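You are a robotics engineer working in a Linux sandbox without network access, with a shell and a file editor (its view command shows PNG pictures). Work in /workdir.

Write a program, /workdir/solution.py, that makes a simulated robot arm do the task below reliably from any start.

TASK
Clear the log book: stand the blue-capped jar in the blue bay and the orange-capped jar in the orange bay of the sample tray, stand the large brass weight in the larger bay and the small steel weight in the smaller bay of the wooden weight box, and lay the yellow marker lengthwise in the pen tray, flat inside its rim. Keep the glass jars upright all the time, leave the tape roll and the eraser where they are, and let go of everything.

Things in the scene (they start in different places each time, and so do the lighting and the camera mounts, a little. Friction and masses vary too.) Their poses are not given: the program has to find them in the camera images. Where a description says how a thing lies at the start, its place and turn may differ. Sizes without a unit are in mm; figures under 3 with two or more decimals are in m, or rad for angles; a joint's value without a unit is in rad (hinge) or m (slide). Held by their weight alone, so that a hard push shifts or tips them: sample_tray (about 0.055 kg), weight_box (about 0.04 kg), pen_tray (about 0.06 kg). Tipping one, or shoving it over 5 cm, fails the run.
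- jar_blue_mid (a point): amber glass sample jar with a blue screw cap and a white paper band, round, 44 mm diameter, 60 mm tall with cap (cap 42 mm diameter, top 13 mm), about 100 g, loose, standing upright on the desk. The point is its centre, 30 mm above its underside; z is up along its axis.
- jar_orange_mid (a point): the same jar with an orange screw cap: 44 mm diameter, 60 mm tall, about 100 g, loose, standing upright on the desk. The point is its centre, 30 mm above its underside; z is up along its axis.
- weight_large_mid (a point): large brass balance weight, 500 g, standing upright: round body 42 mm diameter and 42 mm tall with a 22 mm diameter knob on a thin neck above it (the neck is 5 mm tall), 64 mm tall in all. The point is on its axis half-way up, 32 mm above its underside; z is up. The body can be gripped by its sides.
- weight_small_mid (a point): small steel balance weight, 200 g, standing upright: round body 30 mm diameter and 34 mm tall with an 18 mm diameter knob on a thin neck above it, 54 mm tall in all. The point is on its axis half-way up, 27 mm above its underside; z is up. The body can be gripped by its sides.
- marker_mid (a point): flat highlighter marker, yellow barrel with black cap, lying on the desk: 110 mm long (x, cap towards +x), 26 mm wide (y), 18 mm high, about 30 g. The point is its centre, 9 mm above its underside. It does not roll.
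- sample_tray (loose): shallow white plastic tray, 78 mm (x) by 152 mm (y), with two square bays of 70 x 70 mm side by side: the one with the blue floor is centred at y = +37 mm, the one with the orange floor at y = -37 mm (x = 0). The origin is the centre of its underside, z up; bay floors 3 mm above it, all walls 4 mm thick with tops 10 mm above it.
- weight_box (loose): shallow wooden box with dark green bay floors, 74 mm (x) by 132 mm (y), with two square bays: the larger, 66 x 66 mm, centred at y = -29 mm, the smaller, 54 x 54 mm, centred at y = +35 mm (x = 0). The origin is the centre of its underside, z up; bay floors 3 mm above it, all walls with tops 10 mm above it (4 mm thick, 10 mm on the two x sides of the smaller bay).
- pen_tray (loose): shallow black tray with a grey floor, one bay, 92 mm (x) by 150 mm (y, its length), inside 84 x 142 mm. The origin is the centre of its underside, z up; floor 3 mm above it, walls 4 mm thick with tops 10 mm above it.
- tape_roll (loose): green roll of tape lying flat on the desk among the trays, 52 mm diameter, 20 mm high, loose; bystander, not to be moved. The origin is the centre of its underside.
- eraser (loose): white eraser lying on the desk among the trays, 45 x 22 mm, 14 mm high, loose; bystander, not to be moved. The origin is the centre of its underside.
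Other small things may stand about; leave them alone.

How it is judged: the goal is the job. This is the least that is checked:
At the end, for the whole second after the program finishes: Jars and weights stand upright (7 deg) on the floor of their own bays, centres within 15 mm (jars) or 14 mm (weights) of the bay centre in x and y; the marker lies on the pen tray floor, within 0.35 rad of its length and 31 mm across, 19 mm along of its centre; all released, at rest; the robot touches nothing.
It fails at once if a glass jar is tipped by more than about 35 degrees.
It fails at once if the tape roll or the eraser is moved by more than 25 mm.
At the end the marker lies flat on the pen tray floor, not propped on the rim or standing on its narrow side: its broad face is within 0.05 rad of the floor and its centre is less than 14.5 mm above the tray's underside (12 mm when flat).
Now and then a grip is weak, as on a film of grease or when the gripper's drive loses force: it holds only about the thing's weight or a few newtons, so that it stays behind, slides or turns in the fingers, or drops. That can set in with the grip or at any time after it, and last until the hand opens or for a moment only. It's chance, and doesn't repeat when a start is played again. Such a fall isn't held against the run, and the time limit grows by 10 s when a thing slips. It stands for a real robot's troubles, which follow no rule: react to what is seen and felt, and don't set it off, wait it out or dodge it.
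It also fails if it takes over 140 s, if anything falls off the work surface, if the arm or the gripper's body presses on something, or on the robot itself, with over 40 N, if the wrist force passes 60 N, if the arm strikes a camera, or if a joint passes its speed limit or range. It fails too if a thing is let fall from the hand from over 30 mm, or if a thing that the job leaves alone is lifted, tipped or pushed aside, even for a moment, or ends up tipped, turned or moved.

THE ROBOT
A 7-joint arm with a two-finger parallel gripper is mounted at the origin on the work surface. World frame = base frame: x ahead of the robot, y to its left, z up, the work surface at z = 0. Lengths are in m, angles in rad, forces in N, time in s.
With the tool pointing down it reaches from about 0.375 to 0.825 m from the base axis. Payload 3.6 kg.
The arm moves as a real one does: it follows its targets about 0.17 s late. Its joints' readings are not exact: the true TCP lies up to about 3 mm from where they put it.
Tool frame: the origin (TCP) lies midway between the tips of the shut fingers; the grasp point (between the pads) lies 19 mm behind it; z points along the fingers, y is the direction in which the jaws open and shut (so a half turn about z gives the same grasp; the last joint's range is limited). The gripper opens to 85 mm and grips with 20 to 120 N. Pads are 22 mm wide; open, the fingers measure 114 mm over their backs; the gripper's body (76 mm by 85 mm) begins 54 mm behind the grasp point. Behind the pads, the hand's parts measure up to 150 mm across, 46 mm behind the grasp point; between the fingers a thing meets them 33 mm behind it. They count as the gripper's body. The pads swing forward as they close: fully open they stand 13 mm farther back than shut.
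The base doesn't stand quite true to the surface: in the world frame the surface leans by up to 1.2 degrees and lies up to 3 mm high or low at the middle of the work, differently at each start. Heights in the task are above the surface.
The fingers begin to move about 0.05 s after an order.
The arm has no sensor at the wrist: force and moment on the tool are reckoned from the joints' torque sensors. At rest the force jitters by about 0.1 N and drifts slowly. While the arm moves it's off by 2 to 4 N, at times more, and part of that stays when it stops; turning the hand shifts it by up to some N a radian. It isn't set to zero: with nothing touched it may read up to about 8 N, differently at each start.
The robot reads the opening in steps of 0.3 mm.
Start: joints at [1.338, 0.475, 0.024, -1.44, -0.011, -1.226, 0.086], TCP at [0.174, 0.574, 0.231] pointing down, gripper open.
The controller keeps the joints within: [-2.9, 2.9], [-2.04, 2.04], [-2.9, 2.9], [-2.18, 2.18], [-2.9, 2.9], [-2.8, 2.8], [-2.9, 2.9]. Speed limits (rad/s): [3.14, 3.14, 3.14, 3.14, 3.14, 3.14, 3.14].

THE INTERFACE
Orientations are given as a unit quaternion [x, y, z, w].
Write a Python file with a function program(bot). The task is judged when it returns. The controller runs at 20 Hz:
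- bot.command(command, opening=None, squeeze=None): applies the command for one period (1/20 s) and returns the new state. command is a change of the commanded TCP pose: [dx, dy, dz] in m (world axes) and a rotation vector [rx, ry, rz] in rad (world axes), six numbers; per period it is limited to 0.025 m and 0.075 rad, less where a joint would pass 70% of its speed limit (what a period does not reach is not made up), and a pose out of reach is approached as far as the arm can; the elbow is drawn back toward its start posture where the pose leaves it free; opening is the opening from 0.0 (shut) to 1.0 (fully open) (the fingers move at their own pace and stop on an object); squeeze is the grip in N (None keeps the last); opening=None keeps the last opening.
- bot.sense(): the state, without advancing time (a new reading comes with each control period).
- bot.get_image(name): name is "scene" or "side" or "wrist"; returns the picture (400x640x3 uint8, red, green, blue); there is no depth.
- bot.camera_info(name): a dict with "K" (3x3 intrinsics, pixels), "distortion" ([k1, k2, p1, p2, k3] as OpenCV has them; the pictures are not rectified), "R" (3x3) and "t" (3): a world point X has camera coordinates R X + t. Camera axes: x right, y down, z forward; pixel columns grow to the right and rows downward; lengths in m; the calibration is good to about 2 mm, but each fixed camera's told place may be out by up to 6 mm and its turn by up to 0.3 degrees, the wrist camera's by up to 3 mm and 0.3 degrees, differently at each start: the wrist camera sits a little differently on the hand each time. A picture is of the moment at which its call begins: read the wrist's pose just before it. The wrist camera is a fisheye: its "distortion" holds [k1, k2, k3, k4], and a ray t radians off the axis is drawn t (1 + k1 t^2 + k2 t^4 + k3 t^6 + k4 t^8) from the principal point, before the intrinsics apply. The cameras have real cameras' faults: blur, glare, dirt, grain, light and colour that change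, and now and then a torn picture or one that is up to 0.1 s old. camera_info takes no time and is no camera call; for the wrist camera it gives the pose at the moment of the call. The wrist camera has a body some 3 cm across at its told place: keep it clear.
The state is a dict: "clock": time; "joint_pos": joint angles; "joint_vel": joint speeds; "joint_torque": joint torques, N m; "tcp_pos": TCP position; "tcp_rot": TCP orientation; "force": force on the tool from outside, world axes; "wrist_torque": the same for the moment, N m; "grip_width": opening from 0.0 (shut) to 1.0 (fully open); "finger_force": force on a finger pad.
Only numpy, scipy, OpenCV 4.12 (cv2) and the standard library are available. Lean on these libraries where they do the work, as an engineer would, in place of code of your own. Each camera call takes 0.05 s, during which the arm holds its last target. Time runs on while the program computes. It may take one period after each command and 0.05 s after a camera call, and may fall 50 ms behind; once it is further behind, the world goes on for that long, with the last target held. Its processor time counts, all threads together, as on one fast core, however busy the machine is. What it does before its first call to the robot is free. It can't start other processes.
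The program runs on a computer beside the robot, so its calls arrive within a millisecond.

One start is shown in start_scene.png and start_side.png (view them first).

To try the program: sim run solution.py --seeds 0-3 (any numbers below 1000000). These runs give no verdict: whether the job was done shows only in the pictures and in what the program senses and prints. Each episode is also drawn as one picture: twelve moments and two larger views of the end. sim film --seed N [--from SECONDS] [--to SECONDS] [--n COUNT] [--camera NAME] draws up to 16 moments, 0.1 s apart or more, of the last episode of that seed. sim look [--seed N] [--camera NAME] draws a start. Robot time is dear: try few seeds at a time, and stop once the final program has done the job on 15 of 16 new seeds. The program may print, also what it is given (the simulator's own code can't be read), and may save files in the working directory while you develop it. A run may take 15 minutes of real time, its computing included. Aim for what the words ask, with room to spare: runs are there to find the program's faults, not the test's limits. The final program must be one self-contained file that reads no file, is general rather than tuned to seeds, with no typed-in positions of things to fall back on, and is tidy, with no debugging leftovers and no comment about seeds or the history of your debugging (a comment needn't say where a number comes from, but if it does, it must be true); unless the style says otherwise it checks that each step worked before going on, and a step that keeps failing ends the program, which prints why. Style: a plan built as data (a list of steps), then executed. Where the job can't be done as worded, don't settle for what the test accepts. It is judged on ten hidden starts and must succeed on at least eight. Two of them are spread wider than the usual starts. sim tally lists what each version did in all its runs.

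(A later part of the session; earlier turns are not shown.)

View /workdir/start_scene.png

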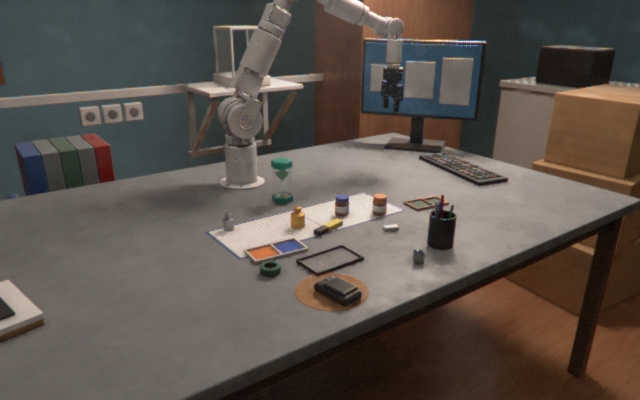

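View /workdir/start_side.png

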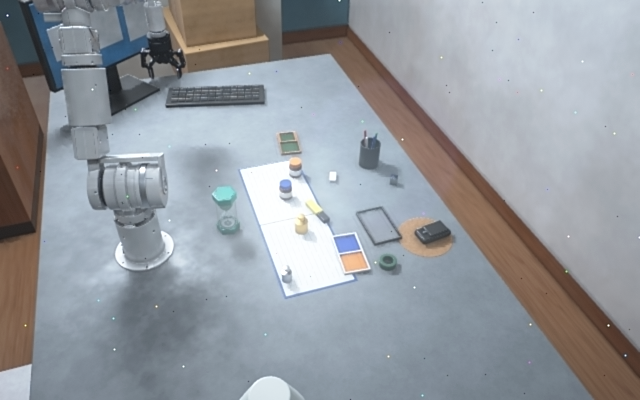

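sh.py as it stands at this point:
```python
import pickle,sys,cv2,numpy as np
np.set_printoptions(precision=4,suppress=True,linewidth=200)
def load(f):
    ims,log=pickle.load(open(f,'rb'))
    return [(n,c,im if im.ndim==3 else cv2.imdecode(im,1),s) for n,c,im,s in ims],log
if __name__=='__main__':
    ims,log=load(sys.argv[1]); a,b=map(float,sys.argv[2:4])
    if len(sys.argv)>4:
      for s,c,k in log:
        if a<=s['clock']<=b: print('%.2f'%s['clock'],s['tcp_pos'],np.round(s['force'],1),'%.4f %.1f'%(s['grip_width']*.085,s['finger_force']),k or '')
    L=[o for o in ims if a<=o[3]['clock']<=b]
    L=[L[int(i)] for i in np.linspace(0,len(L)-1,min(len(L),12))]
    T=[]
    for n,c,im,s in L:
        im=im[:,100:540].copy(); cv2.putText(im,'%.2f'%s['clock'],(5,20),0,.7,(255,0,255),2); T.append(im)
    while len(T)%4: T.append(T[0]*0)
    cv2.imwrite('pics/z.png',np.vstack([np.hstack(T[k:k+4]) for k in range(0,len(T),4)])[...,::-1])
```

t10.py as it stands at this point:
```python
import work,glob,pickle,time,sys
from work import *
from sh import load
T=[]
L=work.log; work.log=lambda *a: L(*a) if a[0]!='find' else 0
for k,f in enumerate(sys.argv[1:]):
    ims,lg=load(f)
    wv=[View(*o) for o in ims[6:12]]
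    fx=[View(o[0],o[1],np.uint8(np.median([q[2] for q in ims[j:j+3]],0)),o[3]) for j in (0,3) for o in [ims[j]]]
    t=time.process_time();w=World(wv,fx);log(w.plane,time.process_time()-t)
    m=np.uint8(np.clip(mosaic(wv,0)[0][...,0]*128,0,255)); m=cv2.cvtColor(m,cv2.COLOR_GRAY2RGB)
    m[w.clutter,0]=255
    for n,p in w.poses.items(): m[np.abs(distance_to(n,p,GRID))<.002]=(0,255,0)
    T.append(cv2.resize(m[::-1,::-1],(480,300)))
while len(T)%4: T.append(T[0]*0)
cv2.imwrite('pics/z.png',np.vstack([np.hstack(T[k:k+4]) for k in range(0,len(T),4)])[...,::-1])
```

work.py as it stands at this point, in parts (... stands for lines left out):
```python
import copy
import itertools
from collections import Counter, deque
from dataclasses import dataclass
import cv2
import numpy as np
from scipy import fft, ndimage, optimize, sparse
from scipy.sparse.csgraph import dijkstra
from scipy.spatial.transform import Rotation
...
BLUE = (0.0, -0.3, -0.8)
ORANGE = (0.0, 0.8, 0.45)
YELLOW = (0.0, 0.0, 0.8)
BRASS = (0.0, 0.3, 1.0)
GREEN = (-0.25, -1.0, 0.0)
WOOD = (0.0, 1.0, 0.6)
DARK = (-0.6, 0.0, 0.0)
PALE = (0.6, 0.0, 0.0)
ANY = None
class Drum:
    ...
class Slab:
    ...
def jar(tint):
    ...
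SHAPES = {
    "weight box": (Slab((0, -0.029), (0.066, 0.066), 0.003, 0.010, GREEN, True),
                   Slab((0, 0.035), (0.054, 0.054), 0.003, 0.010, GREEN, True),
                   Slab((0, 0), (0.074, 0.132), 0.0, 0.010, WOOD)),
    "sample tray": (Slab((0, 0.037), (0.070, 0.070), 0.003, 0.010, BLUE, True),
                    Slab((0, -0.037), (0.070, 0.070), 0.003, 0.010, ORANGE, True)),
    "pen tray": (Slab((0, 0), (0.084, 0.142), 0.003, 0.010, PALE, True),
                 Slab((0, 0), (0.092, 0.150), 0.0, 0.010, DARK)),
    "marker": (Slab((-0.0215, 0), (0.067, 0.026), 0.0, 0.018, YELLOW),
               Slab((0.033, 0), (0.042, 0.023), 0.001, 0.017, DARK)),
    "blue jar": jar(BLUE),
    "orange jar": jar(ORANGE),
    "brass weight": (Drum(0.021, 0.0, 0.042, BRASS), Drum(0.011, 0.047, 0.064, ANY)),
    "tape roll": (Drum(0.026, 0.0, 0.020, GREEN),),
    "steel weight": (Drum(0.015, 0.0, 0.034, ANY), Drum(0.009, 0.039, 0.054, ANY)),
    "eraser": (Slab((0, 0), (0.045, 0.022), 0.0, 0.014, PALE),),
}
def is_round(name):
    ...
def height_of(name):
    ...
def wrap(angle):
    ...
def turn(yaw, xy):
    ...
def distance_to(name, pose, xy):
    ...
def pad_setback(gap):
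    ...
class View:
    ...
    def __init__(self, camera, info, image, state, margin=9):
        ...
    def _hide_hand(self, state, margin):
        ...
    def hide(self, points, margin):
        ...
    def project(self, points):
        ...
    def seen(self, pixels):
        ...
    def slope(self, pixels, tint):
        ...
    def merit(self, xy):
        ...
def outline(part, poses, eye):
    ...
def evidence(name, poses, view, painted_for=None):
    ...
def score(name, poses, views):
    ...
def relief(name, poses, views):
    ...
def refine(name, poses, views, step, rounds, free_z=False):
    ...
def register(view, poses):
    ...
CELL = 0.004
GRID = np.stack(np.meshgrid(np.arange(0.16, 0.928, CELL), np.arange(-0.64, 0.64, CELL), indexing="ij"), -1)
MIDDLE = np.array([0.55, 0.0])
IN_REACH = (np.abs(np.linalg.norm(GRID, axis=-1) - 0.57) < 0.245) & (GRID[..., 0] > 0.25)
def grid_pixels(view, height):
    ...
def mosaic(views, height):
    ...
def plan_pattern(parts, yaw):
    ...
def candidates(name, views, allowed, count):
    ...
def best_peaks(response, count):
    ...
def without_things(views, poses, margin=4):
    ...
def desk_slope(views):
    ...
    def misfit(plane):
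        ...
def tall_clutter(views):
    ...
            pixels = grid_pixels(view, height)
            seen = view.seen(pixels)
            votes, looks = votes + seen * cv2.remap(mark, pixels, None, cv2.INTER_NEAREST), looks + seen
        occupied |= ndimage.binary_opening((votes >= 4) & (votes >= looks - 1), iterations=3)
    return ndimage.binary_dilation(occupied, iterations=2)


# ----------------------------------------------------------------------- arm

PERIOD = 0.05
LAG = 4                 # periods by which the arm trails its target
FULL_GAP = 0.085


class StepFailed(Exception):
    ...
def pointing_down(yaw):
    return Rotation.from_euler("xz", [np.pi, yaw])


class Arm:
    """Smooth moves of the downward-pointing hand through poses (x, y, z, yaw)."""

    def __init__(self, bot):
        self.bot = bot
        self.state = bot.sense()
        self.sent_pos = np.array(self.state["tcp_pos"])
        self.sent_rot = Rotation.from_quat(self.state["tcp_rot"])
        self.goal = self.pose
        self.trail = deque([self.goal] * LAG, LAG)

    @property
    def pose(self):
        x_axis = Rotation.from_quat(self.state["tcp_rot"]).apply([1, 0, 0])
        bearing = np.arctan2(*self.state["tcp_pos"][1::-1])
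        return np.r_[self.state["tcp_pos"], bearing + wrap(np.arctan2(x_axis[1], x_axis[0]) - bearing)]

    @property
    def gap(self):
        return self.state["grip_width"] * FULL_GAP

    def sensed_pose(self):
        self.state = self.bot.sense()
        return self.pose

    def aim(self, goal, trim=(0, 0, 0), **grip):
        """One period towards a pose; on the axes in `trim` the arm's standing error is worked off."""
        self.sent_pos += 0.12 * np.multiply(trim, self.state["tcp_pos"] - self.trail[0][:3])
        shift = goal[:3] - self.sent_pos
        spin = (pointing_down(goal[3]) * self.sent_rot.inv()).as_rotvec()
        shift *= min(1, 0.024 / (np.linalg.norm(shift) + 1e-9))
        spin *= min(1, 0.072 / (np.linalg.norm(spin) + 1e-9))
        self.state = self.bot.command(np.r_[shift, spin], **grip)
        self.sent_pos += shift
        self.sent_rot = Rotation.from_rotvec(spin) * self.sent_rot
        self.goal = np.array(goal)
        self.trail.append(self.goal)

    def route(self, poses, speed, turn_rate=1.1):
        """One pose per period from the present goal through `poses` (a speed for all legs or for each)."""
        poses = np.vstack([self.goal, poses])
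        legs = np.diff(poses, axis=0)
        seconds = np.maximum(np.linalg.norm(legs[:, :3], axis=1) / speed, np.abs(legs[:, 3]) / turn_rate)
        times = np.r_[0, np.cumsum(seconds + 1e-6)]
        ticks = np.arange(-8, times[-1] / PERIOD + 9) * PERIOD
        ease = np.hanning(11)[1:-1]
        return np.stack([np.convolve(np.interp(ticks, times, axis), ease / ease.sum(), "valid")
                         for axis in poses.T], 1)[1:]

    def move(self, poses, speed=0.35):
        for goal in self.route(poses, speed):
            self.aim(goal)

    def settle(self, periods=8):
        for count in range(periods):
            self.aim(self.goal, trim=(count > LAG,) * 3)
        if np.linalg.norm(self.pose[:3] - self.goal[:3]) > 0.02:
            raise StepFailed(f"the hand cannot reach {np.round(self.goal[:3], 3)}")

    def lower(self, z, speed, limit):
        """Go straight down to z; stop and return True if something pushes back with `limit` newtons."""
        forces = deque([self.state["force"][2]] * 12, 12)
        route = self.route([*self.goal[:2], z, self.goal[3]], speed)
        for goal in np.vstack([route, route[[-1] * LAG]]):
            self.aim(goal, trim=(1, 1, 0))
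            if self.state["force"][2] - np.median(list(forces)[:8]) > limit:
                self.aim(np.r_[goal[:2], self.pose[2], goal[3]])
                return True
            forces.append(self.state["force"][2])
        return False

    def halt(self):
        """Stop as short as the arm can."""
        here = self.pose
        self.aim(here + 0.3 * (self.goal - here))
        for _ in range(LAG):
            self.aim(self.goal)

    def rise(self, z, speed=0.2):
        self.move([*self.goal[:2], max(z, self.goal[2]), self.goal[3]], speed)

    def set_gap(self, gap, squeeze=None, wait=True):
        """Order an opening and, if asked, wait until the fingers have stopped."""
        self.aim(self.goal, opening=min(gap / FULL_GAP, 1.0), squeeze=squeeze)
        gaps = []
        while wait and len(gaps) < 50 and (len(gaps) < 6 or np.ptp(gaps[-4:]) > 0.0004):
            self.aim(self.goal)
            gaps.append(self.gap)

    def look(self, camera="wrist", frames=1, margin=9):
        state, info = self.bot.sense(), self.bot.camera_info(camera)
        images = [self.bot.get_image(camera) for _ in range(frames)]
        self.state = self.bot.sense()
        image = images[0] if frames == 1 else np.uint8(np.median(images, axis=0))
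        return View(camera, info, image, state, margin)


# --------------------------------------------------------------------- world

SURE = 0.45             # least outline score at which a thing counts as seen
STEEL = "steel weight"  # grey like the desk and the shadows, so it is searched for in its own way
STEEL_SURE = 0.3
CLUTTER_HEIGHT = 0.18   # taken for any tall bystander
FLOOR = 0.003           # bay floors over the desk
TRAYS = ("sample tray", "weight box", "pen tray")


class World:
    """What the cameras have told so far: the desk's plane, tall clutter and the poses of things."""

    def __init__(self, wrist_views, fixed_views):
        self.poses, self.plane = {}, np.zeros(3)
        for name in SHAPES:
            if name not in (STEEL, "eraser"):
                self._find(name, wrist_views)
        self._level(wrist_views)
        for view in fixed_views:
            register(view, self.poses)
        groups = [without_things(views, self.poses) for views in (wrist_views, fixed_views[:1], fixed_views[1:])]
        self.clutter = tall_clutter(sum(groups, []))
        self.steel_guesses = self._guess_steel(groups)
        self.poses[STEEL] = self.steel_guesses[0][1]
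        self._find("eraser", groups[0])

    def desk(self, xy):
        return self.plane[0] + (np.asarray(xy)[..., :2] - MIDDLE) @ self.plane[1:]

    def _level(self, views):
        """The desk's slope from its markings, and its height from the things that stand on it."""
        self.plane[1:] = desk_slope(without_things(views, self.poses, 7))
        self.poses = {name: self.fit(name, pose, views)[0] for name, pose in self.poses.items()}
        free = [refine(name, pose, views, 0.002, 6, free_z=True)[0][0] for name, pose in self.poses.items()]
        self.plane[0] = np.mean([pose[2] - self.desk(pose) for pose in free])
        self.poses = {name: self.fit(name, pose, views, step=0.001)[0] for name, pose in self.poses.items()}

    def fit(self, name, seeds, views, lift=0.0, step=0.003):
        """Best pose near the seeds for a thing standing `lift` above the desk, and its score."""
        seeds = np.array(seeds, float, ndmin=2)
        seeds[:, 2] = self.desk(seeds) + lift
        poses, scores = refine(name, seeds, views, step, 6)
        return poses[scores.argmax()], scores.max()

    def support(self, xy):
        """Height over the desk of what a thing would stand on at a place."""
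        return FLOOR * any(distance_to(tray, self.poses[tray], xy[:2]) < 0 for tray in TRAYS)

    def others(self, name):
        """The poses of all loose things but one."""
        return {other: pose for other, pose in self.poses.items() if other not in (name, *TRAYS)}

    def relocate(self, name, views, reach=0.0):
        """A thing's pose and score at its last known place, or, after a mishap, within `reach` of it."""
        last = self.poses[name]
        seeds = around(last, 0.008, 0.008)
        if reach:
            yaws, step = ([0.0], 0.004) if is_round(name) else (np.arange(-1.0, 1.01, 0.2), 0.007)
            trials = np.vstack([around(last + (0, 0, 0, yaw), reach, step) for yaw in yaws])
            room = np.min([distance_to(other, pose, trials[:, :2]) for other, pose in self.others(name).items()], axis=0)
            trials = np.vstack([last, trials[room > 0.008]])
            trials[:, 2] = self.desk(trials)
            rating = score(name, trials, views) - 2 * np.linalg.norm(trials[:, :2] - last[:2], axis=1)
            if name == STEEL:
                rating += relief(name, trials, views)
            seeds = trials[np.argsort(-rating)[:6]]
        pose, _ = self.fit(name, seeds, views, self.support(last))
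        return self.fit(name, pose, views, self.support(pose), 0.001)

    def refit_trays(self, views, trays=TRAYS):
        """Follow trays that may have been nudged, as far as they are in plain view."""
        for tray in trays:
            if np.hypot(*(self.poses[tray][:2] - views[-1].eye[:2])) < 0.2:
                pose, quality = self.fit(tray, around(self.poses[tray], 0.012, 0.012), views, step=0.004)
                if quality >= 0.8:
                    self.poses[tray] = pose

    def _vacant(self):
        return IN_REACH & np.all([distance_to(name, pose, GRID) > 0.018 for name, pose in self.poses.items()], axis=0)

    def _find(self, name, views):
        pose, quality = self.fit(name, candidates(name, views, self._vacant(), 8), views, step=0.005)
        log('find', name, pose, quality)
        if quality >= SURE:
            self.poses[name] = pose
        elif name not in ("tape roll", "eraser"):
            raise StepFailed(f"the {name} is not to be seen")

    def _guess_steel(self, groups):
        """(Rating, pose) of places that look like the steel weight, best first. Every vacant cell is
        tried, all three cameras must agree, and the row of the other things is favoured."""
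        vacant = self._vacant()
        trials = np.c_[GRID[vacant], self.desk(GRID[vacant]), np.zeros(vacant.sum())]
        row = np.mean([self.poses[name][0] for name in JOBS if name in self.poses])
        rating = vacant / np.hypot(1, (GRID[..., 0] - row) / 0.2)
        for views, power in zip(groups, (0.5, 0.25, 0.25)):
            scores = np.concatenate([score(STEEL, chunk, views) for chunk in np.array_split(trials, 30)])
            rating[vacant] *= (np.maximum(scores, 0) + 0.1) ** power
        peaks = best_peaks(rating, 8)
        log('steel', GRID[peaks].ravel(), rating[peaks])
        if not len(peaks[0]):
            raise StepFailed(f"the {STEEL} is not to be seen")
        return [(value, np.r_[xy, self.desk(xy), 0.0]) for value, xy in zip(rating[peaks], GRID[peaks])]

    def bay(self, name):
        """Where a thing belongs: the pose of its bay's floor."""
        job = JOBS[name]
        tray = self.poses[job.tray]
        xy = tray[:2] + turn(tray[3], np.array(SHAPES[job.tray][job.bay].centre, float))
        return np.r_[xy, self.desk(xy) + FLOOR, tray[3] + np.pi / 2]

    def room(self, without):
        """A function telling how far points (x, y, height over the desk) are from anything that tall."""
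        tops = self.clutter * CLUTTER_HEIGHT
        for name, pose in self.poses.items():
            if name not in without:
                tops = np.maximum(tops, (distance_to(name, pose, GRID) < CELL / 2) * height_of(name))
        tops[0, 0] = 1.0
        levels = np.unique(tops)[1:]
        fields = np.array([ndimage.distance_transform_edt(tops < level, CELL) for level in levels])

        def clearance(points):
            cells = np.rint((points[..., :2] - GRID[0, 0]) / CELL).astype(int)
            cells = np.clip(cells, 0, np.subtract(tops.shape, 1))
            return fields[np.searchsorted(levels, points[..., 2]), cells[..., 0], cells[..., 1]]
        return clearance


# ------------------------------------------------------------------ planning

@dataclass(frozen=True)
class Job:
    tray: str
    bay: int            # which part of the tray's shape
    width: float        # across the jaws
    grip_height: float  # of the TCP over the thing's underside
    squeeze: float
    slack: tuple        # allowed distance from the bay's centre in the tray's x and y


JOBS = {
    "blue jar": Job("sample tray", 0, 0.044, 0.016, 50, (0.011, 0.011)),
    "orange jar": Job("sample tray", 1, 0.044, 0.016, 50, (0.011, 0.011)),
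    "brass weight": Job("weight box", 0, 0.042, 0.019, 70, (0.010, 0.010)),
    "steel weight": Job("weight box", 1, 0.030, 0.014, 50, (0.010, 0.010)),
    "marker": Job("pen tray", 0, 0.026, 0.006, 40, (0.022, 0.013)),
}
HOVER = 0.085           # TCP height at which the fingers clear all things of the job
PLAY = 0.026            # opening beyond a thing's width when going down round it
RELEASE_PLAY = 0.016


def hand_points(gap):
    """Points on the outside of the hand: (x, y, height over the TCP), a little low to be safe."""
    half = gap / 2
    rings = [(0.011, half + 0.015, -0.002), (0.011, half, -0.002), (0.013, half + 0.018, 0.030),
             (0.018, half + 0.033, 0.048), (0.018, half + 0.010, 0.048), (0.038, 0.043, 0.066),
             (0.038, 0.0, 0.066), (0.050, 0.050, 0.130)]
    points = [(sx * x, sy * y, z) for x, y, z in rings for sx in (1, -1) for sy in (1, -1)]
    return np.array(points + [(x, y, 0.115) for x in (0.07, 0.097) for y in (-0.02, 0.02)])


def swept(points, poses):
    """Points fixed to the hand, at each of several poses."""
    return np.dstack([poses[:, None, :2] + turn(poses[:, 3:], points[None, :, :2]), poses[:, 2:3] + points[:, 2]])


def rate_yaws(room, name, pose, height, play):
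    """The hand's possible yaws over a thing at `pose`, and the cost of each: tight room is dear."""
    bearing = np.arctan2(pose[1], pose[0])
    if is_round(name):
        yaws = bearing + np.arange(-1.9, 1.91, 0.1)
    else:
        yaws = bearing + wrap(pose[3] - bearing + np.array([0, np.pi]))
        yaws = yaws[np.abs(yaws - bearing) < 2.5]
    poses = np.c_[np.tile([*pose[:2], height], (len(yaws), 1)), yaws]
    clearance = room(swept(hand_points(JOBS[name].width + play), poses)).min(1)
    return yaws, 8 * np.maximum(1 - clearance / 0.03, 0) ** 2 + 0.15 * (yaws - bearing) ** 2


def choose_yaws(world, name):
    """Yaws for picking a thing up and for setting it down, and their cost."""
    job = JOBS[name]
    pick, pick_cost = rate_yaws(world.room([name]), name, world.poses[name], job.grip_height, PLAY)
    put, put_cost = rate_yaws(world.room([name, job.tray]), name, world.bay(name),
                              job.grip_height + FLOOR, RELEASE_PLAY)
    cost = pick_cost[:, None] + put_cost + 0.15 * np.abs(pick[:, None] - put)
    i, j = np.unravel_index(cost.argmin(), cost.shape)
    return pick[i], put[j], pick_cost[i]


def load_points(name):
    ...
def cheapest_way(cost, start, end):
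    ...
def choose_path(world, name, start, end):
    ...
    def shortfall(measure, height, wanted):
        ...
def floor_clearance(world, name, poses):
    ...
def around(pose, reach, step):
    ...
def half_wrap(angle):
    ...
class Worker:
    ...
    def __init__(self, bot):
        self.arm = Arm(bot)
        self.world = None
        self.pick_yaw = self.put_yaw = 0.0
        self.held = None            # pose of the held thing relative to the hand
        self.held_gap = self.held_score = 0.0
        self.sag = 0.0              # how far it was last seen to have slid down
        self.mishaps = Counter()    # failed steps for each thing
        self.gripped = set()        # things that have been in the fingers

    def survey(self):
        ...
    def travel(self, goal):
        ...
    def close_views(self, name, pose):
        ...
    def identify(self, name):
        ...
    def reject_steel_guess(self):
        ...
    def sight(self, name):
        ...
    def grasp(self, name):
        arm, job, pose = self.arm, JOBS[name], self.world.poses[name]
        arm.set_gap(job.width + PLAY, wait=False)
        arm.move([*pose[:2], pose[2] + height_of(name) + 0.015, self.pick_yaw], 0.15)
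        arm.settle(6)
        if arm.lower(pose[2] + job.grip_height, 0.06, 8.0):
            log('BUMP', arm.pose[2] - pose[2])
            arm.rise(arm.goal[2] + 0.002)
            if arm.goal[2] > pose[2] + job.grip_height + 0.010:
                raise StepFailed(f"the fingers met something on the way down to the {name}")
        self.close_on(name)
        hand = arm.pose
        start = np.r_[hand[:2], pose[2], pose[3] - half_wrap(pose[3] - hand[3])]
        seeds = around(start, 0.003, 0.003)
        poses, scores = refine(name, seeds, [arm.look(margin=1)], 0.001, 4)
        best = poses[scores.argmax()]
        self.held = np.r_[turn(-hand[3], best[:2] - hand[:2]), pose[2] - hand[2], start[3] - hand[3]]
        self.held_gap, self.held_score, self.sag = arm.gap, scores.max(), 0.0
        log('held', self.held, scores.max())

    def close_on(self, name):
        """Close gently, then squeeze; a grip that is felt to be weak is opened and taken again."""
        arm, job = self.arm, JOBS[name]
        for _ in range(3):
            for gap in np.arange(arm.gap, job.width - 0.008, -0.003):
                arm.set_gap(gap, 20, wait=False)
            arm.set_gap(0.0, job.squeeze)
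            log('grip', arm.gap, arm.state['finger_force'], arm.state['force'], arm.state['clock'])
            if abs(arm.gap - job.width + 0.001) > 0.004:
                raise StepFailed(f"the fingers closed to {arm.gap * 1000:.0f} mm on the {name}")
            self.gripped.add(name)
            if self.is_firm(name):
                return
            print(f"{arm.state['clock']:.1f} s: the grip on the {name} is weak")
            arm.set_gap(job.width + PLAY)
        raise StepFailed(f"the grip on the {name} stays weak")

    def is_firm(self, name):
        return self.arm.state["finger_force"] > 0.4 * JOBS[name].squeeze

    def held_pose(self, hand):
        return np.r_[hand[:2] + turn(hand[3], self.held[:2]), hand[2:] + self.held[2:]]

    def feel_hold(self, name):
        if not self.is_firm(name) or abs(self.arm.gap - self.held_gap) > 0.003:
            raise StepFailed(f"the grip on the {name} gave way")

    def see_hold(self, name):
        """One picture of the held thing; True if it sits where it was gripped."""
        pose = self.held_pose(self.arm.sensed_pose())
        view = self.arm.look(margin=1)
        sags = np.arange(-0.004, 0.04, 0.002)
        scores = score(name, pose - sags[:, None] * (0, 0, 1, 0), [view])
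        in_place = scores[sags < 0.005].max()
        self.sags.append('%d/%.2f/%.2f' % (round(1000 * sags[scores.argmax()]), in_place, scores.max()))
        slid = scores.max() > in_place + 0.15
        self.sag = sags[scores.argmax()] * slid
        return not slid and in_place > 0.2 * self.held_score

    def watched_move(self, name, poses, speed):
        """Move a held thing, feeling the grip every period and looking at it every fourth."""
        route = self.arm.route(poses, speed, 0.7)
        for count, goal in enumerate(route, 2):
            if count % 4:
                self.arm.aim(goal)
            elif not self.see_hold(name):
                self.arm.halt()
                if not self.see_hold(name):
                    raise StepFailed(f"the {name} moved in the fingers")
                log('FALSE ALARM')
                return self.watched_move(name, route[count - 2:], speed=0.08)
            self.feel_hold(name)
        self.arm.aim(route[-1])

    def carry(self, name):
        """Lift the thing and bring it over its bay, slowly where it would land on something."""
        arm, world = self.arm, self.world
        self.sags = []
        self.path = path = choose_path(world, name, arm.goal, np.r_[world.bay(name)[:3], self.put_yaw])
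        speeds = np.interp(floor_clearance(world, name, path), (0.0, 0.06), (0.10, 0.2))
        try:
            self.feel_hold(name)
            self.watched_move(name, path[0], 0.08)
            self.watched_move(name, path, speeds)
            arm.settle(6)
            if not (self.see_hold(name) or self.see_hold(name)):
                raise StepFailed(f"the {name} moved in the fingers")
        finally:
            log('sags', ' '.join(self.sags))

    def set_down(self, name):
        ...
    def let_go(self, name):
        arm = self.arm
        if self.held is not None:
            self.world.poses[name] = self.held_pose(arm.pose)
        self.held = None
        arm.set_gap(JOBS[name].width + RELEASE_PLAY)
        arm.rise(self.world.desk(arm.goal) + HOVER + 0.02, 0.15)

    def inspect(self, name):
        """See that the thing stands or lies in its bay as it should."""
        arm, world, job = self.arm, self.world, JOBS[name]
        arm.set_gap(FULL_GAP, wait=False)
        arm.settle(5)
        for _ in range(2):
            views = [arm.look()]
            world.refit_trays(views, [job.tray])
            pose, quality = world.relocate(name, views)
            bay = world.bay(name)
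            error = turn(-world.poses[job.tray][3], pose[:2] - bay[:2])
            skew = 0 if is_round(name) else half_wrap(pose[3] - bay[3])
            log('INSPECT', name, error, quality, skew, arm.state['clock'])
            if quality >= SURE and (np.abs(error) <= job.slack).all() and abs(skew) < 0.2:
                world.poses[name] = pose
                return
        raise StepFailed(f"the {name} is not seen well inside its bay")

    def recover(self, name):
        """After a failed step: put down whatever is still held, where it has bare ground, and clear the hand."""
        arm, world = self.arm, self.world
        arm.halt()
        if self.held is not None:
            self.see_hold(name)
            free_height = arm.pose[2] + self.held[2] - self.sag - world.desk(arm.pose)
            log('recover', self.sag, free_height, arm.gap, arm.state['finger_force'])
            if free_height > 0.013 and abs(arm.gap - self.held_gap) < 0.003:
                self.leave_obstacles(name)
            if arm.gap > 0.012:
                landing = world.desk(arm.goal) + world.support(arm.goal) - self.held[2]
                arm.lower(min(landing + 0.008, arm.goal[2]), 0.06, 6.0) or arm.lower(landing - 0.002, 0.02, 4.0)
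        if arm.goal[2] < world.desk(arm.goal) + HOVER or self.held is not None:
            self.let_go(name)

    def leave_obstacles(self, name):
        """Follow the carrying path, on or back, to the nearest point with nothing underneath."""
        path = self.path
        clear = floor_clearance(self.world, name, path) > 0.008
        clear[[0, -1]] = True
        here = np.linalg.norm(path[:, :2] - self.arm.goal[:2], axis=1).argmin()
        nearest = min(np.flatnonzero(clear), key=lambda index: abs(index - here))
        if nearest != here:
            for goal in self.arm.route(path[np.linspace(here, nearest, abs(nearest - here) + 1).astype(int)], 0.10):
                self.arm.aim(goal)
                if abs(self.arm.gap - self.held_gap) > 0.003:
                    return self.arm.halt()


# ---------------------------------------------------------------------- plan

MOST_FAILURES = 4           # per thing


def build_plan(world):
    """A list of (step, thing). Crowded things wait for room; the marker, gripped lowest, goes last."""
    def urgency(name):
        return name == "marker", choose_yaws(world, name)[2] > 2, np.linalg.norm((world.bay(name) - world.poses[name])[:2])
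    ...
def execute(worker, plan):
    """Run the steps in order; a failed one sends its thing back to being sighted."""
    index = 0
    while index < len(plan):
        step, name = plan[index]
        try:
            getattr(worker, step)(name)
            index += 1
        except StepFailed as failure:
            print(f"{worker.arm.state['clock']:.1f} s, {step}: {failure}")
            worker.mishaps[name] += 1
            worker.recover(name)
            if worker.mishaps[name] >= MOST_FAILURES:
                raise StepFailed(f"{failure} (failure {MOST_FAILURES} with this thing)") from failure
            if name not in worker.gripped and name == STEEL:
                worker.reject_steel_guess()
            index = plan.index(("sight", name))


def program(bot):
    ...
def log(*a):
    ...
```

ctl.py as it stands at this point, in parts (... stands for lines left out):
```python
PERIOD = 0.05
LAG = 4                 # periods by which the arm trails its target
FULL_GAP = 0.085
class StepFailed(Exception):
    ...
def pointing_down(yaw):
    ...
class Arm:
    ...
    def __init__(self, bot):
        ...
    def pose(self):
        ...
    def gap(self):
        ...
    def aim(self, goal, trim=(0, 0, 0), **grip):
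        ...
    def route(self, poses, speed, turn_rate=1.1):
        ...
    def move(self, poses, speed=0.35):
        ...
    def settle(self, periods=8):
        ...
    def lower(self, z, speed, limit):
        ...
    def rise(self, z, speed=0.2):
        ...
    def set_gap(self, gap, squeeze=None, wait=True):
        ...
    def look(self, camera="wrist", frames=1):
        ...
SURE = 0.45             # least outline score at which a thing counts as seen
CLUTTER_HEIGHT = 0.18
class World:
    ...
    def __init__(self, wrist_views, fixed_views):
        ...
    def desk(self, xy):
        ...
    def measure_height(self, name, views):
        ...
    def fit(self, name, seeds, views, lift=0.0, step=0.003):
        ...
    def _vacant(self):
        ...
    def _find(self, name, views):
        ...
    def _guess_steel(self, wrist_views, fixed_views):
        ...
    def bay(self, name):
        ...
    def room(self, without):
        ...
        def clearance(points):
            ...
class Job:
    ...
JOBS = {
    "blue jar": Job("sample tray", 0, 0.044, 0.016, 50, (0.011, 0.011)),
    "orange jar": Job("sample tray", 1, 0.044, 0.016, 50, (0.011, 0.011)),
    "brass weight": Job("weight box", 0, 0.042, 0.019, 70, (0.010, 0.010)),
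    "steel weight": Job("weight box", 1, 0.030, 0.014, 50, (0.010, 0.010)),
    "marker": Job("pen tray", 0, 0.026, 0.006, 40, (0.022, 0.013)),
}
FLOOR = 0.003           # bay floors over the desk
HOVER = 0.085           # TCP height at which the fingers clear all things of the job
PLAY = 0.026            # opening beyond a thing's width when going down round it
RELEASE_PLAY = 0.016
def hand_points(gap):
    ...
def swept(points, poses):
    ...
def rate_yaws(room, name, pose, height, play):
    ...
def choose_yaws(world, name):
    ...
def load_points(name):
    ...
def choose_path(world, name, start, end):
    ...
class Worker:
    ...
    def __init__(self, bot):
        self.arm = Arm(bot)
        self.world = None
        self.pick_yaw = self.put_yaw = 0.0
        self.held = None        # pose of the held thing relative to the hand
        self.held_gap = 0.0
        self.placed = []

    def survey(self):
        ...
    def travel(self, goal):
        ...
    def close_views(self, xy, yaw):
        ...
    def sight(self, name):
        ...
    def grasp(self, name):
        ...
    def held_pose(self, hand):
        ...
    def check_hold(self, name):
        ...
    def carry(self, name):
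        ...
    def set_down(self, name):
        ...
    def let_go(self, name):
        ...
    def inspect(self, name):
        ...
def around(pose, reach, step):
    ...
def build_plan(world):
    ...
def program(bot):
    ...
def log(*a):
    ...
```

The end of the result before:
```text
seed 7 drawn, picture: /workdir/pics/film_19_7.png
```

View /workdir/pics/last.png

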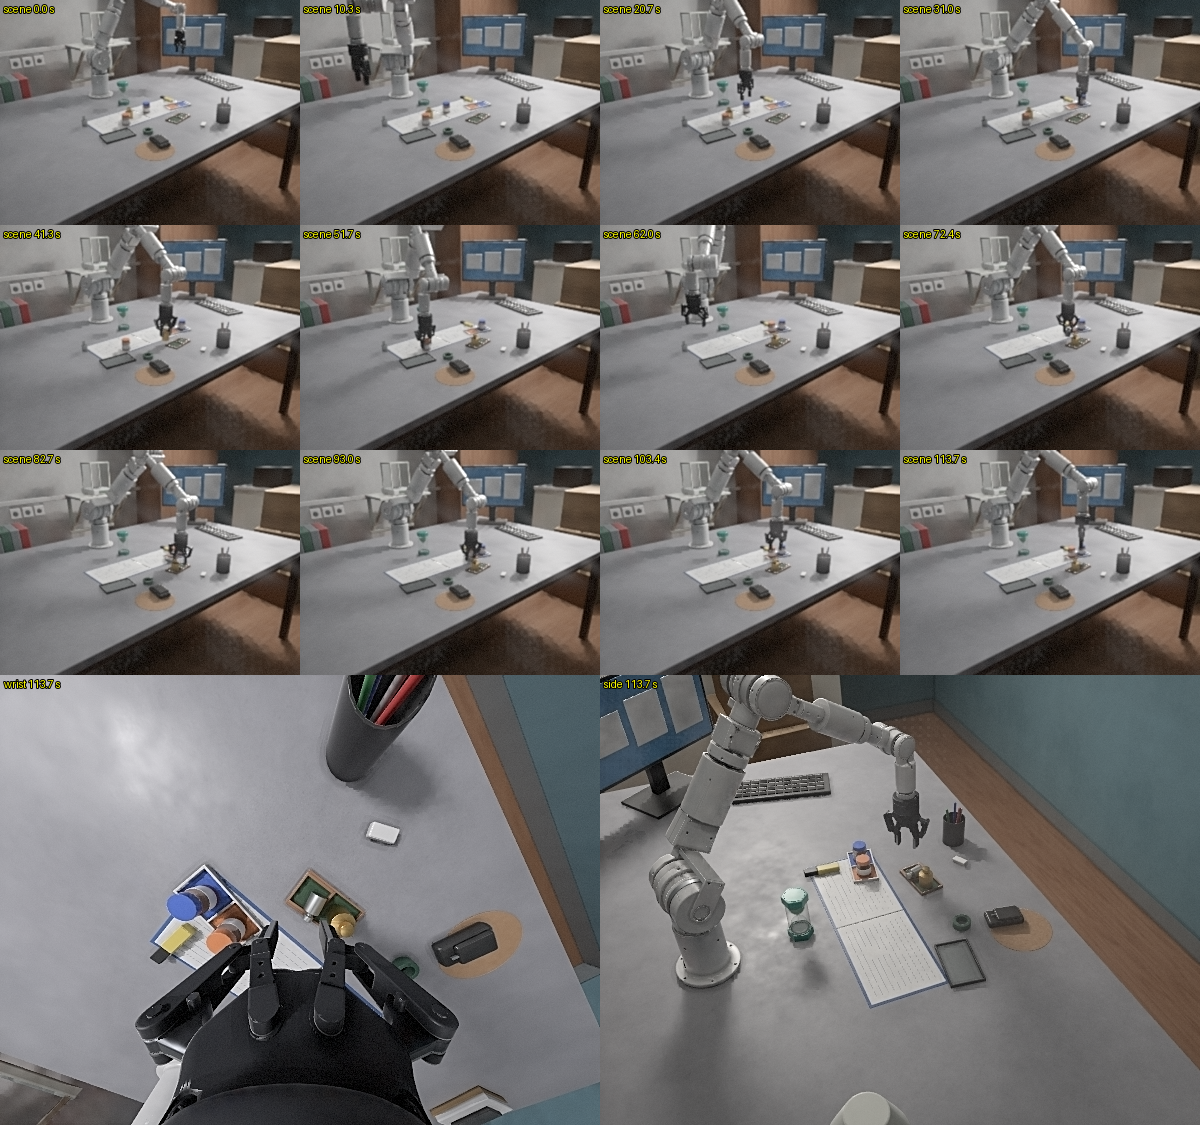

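```bash
cd /workdir; cat > gw.py <<'E'
class GripWatch:
    """Tells how far a held thing has slid down, by matching pictures with those taken since the grip."""

    SAGS = np.arange(0.0, 0.031, 0.003)

    def __init__(self, name, pose, view):
        span = np.arange(-0.07, 0.07, 0.0012)
        sheet = np.stack(np.meshgrid(span, span[35:-35], indexing="ij"), -1)
        sheet = turn(np.arctan2(*(view.eye - pose[:3])[1::-1]), sheet) + pose[:2]
        height = pose[2] + 0.75 * height_of(name)
        self.pixels = [view.project(np.dstack([sheet, np.full(sheet.shape[:2], height - sag)])) for sag in self.SAGS]
        on_thing = view.seen(self.pixels[0]) & ~without_things([view], {name: pose}, 2)[0].seen(self.pixels[0])
        self.masks = [on_thing & view.seen(pixels) for pixels in self.pixels]
        self.model = self._detail(view)[0]

    def _detail(self, view):
        fine = view.colours - cv2.GaussianBlur(view.colours, (0, 0), 4)
        fine /= np.sqrt(cv2.GaussianBlur((fine * fine).sum(-1), (0, 0), 4) + 0.03 ** 2)[..., None]
        return [cv2.remap(fine, pixels, None, cv2.INTER_LINEAR) for pixels in self.pixels]

    def matches(self, view):
        patches = self._detail(view)
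        m = np.array([np.corrcoef(self.model[mask].ravel(), patch[mask].ravel())[0, 1]
                      for patch, mask in zip(patches, self.masks)])
        if m.argmax() == 0:
            self.model += 0.2 * (patches[0] - self.model)
        return m
E
cat > t11.py <<'E'
from work import *
from sh import load
import glob,sys,time
exec(open('gw.py').read())
def hand(s):
    x=Rotation.from_quat(s['tcp_rot']).apply([1,0,0]); return np.r_[s['tcp_pos'],np.arctan2(x[1],x[0])]
for f in sys.argv[1:]:
    ims,lg=load(f)
    for held,g in itertools.groupby(ims,lambda o:o[3]['grip_width']<0.56):
        g=list(g)
        if not held or len(g)<4: continue
        v=View(*g[0],1); h=hand(g[0][3]); best=[]
        for n,j in JOBS.items():
            if abs(j.width-.0015-g[0][3]['grip_width']*.085)<.0012:
                for y in (0,np.pi):
                    p,s=refine(n,around(h+(0,0,-j.grip_height,y),.003,.003),[v],.001,4); best.append((s.max(),n,p[s.argmax()]))
        if not best: continue
        _,n,p=max(best,key=lambda b:b[0]); w=GripWatch(n,p,v)
        V=[View(*o,1) for o in g[1:]]
        t=time.time();M=np.array([w.matches(v) for v in V]);t=(time.time()-t)/len(M)
        ex=M[:,2:].max(1)-M[:,:2].max(1)
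        print(f[7:12],'%5.1f %-12s n=%d min0 %.2f maxex %.2f %.0fms'%(g[0][3]['clock'],n,len(M),M[:,:2].max(1).min(),ex.max(),t*1e3), ' '.join('%d/%.2f/%.2f'%(3*m.argmax(),m[:2].max(),m.max()) for m in M) if ex.max()>-.05 or M[:,:2].max(1).min()<.5 else '')
E
OPENBLAS_NUM_THREADS=1 python3 t11.py data/r_*.pkl
```

```text
24030  20.9 orange jar   n=13 min0 -0.26 maxex 0.95 24ms 0/0.98/0.98 0/0.98/0.98 3/0.90/0.90 15/-0.22/0.73 24/-0.22/0.72 21/-0.23/0.68 21/-0.26/0.57 21/-0.26/0.58 18/-0.26/0.57 15/-0.14/0.52 9/0.21/0.42 0/0.33/0.33 27/-0.10/0.26
24530  32.8 orange jar   n=15 min0 0.69 maxex -0.41 19ms 
24530  45.5 blue jar     n=15 min0 0.90 maxex -0.61 20ms 
24530  58.6 brass weight n=18 min0 0.92 maxex -0.75 23ms 
24530  72.5 steel weight n=25 min0 0.55 maxex -0.38 25ms 
24530  88.7 marker       n=32 min0 0.71 maxex -0.03 23ms 0/0.99/0.99 0/0.99/0.99 0/0.97/0.97 0/0.95/0.95 0/0.95/0.95 0/0.91/0.91 3/0.84/0.84 0/0.74/0.74 0/0.80/0.80 0/0.82/0.82 0/0.79/0.79 0/0.88/0.88 0/0.92/0.92 0/0.92/0.92 0/0.87/0.87 3/0.78/0.78 0/0.74/0.74 0/0.82/0.82 0/0.89/0.89 0/0.89/0.89 3/0.81/0.81 3/0.71/0.71 0/0.71/0.71 0/0.79/0.79 0/0.87/0.87 0/0.87/0.87 0/0.78/0.78 0/0.75/0.75 0/0.71/0.71 0/0.75/0.75 0/0.82/0.82 0/0.88/0.88
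24575  32.0 blue jar     n=17 min0 0.92 maxex -0.58 18ms 
24575  45.2 brass weight n=19 min0 0.87 maxex -0.59 18ms 
24575  60.1 orange jar   n=27 min0 0.93 maxex -0.62 18ms 
24575  77.3 steel weight n=23 min0 0.67 maxex -0.36 17ms 
24575  93.3 marker       n=7 min0 0.89 maxex -0.21 17ms 
24575 104.0 marker       n=13 min0 0.52 maxex 0.00 18ms 0/0.98/0.98 0/0.98/0.98 0/0.95/0.95 0/0.87/0.87 0/0.90/0.90 0/0.87/0.87 3/0.86/0.86 3/0.74/0.74 3/0.67/0.67 3/0.58/0.58 6/0.55/0.55 3/0.52/0.52 3/0.52/0.52
24575 115.4 marker       n=10 min0 0.81 maxex -0.20 18ms 
24642  35.3 brass weight n=27 min0 0.93 maxex -0.74 18ms 
24642  53.1 steel weight n=26 min0 0.84 maxex -0.60 17ms 
24642  89.4 blue jar     n=26 min0 0.91 maxex -0.64 17ms 
24642 105.1 orange jar   n=23 min0 0.44 maxex -0.40 17ms 0/0.99/0.99 0/0.99/0.99 0/0.97/0.97 0/0.93/0.93 0/0.93/0.93 0/0.94/0.94 0/0.91/0.91 0/0.80/0.80 0/0.76/0.76 0/0.78/0.78 0/0.77/0.77 0/0.74/0.74 0/0.71/0.71 0/0.65/0.65 0/0.52/0.52 0/0.48/0.48 0/0.44/0.44 0/0.53/0.53 0/0.66/0.66 0/0.69/0.69 0/0.75/0.75 0/0.82/0.82 0/0.90/0.90
24642 121.8 marker       n=6 min0 0.92 maxex -0.33 18ms 
24642 132.1 marker       n=6 min0 0.92 maxex -0.32 17ms 
24642 142.4 marker       n=6 min0 0.92 maxex -0.32 17ms 
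24642 152.7 marker       n=6 min0 0.92 maxex -0.33 17ms 
25138  26.4 steel weight n=14 min0 0.74 maxex -0.56 17ms 
25138  39.4 blue jar     n=18 min0 0.93 maxex -0.62 17ms 
25138  53.3 brass weight n=22 min0 0.63 maxex -0.40 17ms 
25138  68.7 orange jar   n=20 min0 0.88 maxex -0.57 17ms 
25138  82.7 marker       n=24 min0 0.84 maxex -0.18 17ms 
25152  30.1 brass weight n=16 min0 0.91 maxex -0.77 17ms 
25152  44.4 steel weight n=15 min0 0.53 maxex -0.47 17ms 
25152  59.2 blue jar     n=24 min0 0.90 maxex -0.62 17ms 
25152  76.0 orange jar   n=23 min0 0.52 maxex -0.30 17ms 
25152  92.2 marker       n=16 min0 0.71 maxex -0.20 17ms 
25177  24.4 brass weight n=17 min0 0.89 maxex -0.66 17ms 
25177  37.9 orange jar   n=15 min0 0.92 maxex -0.59 17ms 
25177  50.8 orange jar   n=20 min0 0.91 maxex -0.54 17ms 
25177  66.8 steel weight n=20 min0 0.58 maxex -0.27 18ms 
25177  81.2 blue jar     n=30 min0 0.72 maxex -0.39 17ms 
25177  99.9 marker       n=20 min0 0.85 maxex -0.19 17ms 
25212  24.7 steel weight n=20 min0 0.64 maxex -0.43 17ms 
25212  38.9 brass weight n=30 min0 0.77 maxex -0.52 17ms 
25212  54.4 brass weight n=19 min0 0.90 maxex -0.69 17ms 
25212  68.3 blue jar     n=25 min0 0.77 maxex -0.33 18ms 
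25212  84.1 orange jar   n=10 min0 0.91 maxex -0.46 17ms 
25212  96.2 orange jar   n=25 min0 0.67 maxex -0.31 17ms 
25212 111.2 marker       n=29 min0 0.82 maxex -0.13 17ms 
25341  24.3 steel weight n=13 min0 0.68 maxex -0.41 17ms 
25341  37.6 blue jar     n=14 min0 0.82 maxex -0.52 17ms 
25341  50.4 orange jar   n=20 min0 0.79 maxex -0.49 17ms 
25341  65.3 brass weight n=24 min0 0.70 maxex -0.46 17ms 
25341  81.0 marker       n=22 min0 0.63 maxex -0.04 17ms 0/0.94/0.94 0/0.96/0.96 0/0.94/0.94 0/0.84/0.84 0/0.87/0.87 0/0.91/0.91 0/0.86/0.86 0/0.81/0.81 3/0.78/0.78 3/0.74/0.74 0/0.71/0.71 0/0.75/0.75 0/0.75/0.75 0/0.76/0.76 0/0.68/0.68 0/0.67/0.67 0/0.70/0.70 0/0.63/0.63 0/0.66/0.66 0/0.75/0.75 0/0.79/0.79 0/0.85/0.85
25399  25.0 blue jar     n=18 min0 0.90 maxex -0.60 17ms 
25399  38.8 brass weight n=17 min0 0.83 maxex -0.72 17ms 
25399  52.0 orange jar   n=19 min0 0.71 maxex -0.61 17ms 
25399  68.3 steel weight n=24 min0 0.46 maxex 0.00 17ms 0/0.99/0.99 0/0.99/0.99 0/0.91/0.91 0/0.66/0.66 0/0.76/0.76 0/0.84/0.84 3/0.87/0.87 3/0.80/0.80 3/0.83/0.83 3/0.80/0.80 3/0.77/0.77 3/0.73/0.73 3/0.70/0.70 3/0.69/0.69 3/0.69/0.69 3/0.70/0.70 3/0.69/0.69 3/0.67/0.67 3/0.61/0.61 3/0.58/0.58 3/0.52/0.52 3/0.46/0.46 3/0.46/0.46 6/0.46/0.46
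```

```bash
cd /workdir; python3 - <<'E'
s=open('work.py').read()
def rep(a,b):
    global s
    assert s.count(a)==1,a
    s=s.replace(a,b)
def between(a,b,new):
    global s
    i=s.index(a); j=s.index(b,i); s=s[:i]+new+s[j:]
g=open('gw.py').read()
g=g[:g.index("    def matches")]+'''    def slide(self, view):
        """The distance slid (0 if it sits as gripped), or None if the thing is not recognised at all."""
        patches = self._detail(view)
        matches = np.array([np.corrcoef(self.model[mask].ravel(), patch[mask].ravel())[0, 1]
                            for patch, mask in zip(patches, self.masks)])
        in_place = matches[:2].max()
        SAGLOG.append('%d/%.2f/%.2f' % (3 * matches.argmax(), in_place, matches.max()))
        if matches.max() > max(in_place + 0.15, 0.4):
            return self.SAGS[matches.argmax()]
        if matches.argmax() == 0:
            self.model += 0.2 * (patches[0] - self.model)
        return 0.0 if in_place > 0.2 else None


'''
rep("# ----------------------------------------------------------------------- arm",g+"# ----------------------------------------------------------------------- arm")
rep("def log(","SAGLOG = []\ndef log(")
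rep("        self.sags = []\n","        SAGLOG.clear()\n"); rep("' '.join(self.sags)","' '.join(SAGLOG)")
between("    def see_hold","    def watched_move",'''    def see_hold(self):
        """One picture of the held thing; True if it sits where it was gripped."""
        return self.watch.slide(self.arm.look(margin=1)) == 0

''')
s=s.replace("self.see_hold(name) or self.see_hold(name)","self.see_hold() or self.see_hold()").replace("not self.see_hold(name)","not self.see_hold()")
between("        seeds = around(start, 0.003","    def close_on",'''        view = arm.look(margin=1)
        poses, scores = refine(name, around(start, 0.003, 0.003), [view], 0.001, 4)
        seen = poses[scores.argmax()]
        # Along the pads the thing is both seen now and known from before; between them, the offset
        # seen is the camera's own error, which the picture of the bay will share.
        along = turn(-hand[3], (seen[:2] + pose[:2]) / 2 - hand[:2])[0]
        across = turn(-hand[3], seen[:2] - hand[:2])[1]
        self.held = np.array([along, across, pose[2] - hand[2], start[3] - hand[3]])
        self.held_gap, self.watch = arm.gap, GripWatch(name, seen, view)
        log('held', self.held, scores.max())

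''')
rep("        self.held_gap = self.held_score = 0.0\n        self.sag = 0.0              # how far it was last seen to have slid down\n","        self.held_gap = 0.0\n        self.watch = self.path = None\n")
rep("> 0.4 * JOBS[name].squeeze","> 0.75 * JOBS[name].squeeze")
rep("abs(arm.gap - job.width + 0.001) > 0.004","not -0.004 < arm.gap - job.width < 0.0015")
between("    def sensed_pose","    def aim","")
# per-job opening
rep("    grip_height: float","    opening: float      # when going down round the thing\n    grip_height: float")
for a,b in (("0, 0.044, ","0, 0.044, 0.070, "),("1, 0.044, ","1, 0.044, 0.070, "),("0, 0.042, ","0, 0.042, 0.070, "),("1, 0.030, ","1, 0.030, 0.064, "),('tray", 0, 0.026, ','tray", 0, 0.026, 0.052, ')): rep(a,b)
rep("PLAY = 0.026            # opening beyond a thing's width when going down round it\nRELEASE_PLAY = 0.016","RELEASE_PLAY = 0.016    # opening beyond a thing's width when letting go")
s=s.replace("job.width + PLAY","job.opening")
rep("def rate_yaws(room, name, pose, height, play)","def rate_yaws(room, name, pose, height, gap)")
rep("hand_points(JOBS[name].width + play)","hand_points(gap)")
rep("job.grip_height, PLAY)","job.grip_height, job.opening)")
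rep("job.grip_height + FLOOR, RELEASE_PLAY)","job.grip_height + FLOOR, job.width + RELEASE_PLAY)")
between("    def inspect","# ---------------------------------------------------------------------- plan",'''    def inspect(self, name):
        """See that the thing stands or lies in its bay as it should."""
        arm, world = self.arm, self.world
        arm.set_gap(FULL_GAP, wait=False)
        arm.settle(5)
        for _ in range(2):
            views = [arm.look()]
            world.refit_trays(views, [JOBS[name].tray])
            pose, quality = world.relocate(name, views)
            log('INSPECT', name, turn(-world.bay(name)[3] + np.pi / 2, pose[:2] - world.bay(name)[:2]), quality, half_wrap(pose[3] - world.bay(name)[3]) * (name == 'marker'), arm.state['clock'])
            if quality >= (STEEL_SURE_IN_BAY if name == STEEL else SURE) and world.in_bay(name, pose):
                world.poses[name] = pose
                return
        raise StepFailed(f"the {name} is not seen well inside its bay")

    def recover(self, name):
        """After a failed step: put down whatever is still held, clear of any rim, and lift the hand."""
        arm, world = self.arm, self.world
        arm.halt()
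        if self.held is not None:
            log('recover', arm.gap, arm.state['finger_force'], arm.pose)
            if abs(arm.gap - self.held_gap) < 0.003 and self.path is not None:
                self.leave_obstacles(name)
            if arm.gap > 0.012:
                landing = world.desk(arm.goal) + world.support(arm.goal) - self.held[2]
                if not arm.lower(min(landing + 0.008, arm.goal[2]), 0.06, 6.0):
                    arm.lower(landing - 0.003, 0.02, 4.0)
        if self.held is not None or arm.goal[2] < world.desk(arm.goal) + HOVER - 0.005:
            self.let_go(name)

    def leave_obstacles(self, name):
        """Follow the carrying path, on or back, to the nearest point with nothing under the thing.
        A thing that has slid down would push what it meets, so that is moved only a short way."""
        arm, path = self.arm, self.path
        clear = floor_clearance(self.world, name, path) > 0.006
        clear[[0, -1]] = True
        distances = np.linalg.norm(path[:, :2] - arm.goal[:2], axis=1)
        here, nearest = distances.argmin(), np.where(clear, distances, np.inf).argmin()
        log('leave', distances[nearest], nearest, len(path))
        if clear[here] and here not in (0, len(path) - 1) or distances[nearest] < 0.003:
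            return
        short = distances[nearest] < 0.04
        stretch = path[np.linspace(here, nearest, abs(nearest - here) + 1).astype(int)]
        for count, goal in enumerate(arm.route(stretch, 0.10)):
            if abs(arm.gap - self.held_gap) > 0.003 or (not short and count % 4 == 0 and not self.see_hold()):
                arm.halt()
                return
            arm.aim(goal)
        arm.settle(LAG)


''')
rep("        self.path = path = choose","        self.path = None\n        self.path = path = choose")
rep("STEEL_SURE = 0.3\n","STEEL_SURE = 0.3\nSTEEL_SURE_IN_BAY = 0.7\n")
rep("    def room(self",'''    def in_bay(self, name, pose):
        """Whether a pose is well inside a thing's bay, and for the marker along it."""
        bay = self.bay(name)
        error = turn(-self.poses[JOBS[name].tray][3], pose[:2] - bay[:2])
        return (np.abs(error) <= JOBS[name].slack).all() and (is_round(name) or abs(half_wrap(pose[3] - bay[3])) < 0.2)

    def room(self''')
rep('''            index = plan.index(("sight", name))''','''            landed = step == "carry" and worker.world.in_bay(name, worker.world.poses[name])
            index = plan.index(("inspect" if landed else "sight", name))''')
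rep("a failed one sends its thing back to being sighted.","after a failed one its thing is put down and sighted afresh.")
open('work.py','w').write(s)
E
OPENBLAS_NUM_THREADS=1 python3 t10.py data/r_25*.pkl | grep -v -E "dense|steel"; grep -A45 "^seed 4" o.txt | grep -E "yaws|find"
```

View /workdir/pics/z.png

```text
[-0.0032 -0.0004  0.0189] 4.5804
[-0.0008  0.0004  0.0017] 4.5471
[-0.0013 -0.0144 -0.0028] 4.3001
[-0.0019  0.0027  0.013 ] 4.2379
[ 0.0007 -0.0199  0.0019] 4.5487
[-0.0005  0.0114  0.0148] 4.5726
    find weight box [0.6058 0.0704 0.     6.0994] 1.6508
    find sample tray [ 0.5323 -0.4105  0.      6.0492] 1.9984
    find pen tray [0.6219 0.3051 0.     0.    ] 1.0891
    find marker [0.5058 0.1173 0.     1.1061] 1.7522
    find blue jar [0.5267 0.2973 0.     0.    ] 1.5142
    find orange jar [ 0.4698 -0.1933  0.      0.    ] 1.6621
    find brass weight [0.4159 0.0931 0.     0.    ] 1.4038
    find tape roll [ 0.6296 -0.1462  0.      0.    ] 1.2477
    find eraser [ 0.5369  0.185  -0.0013  1.5708] 0.8223
    yaws 0.1200 0.0696 0.0015
    yaws -0.6870 -0.7052 0.0135
    yaws -0.7006 -0.7038 0.0000
Traceback (most recent call last):
  File "<stdin>", line 52, in <module>
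  File "<stdin>", line 4, in rep
AssertionError: 0, 0.042,
```

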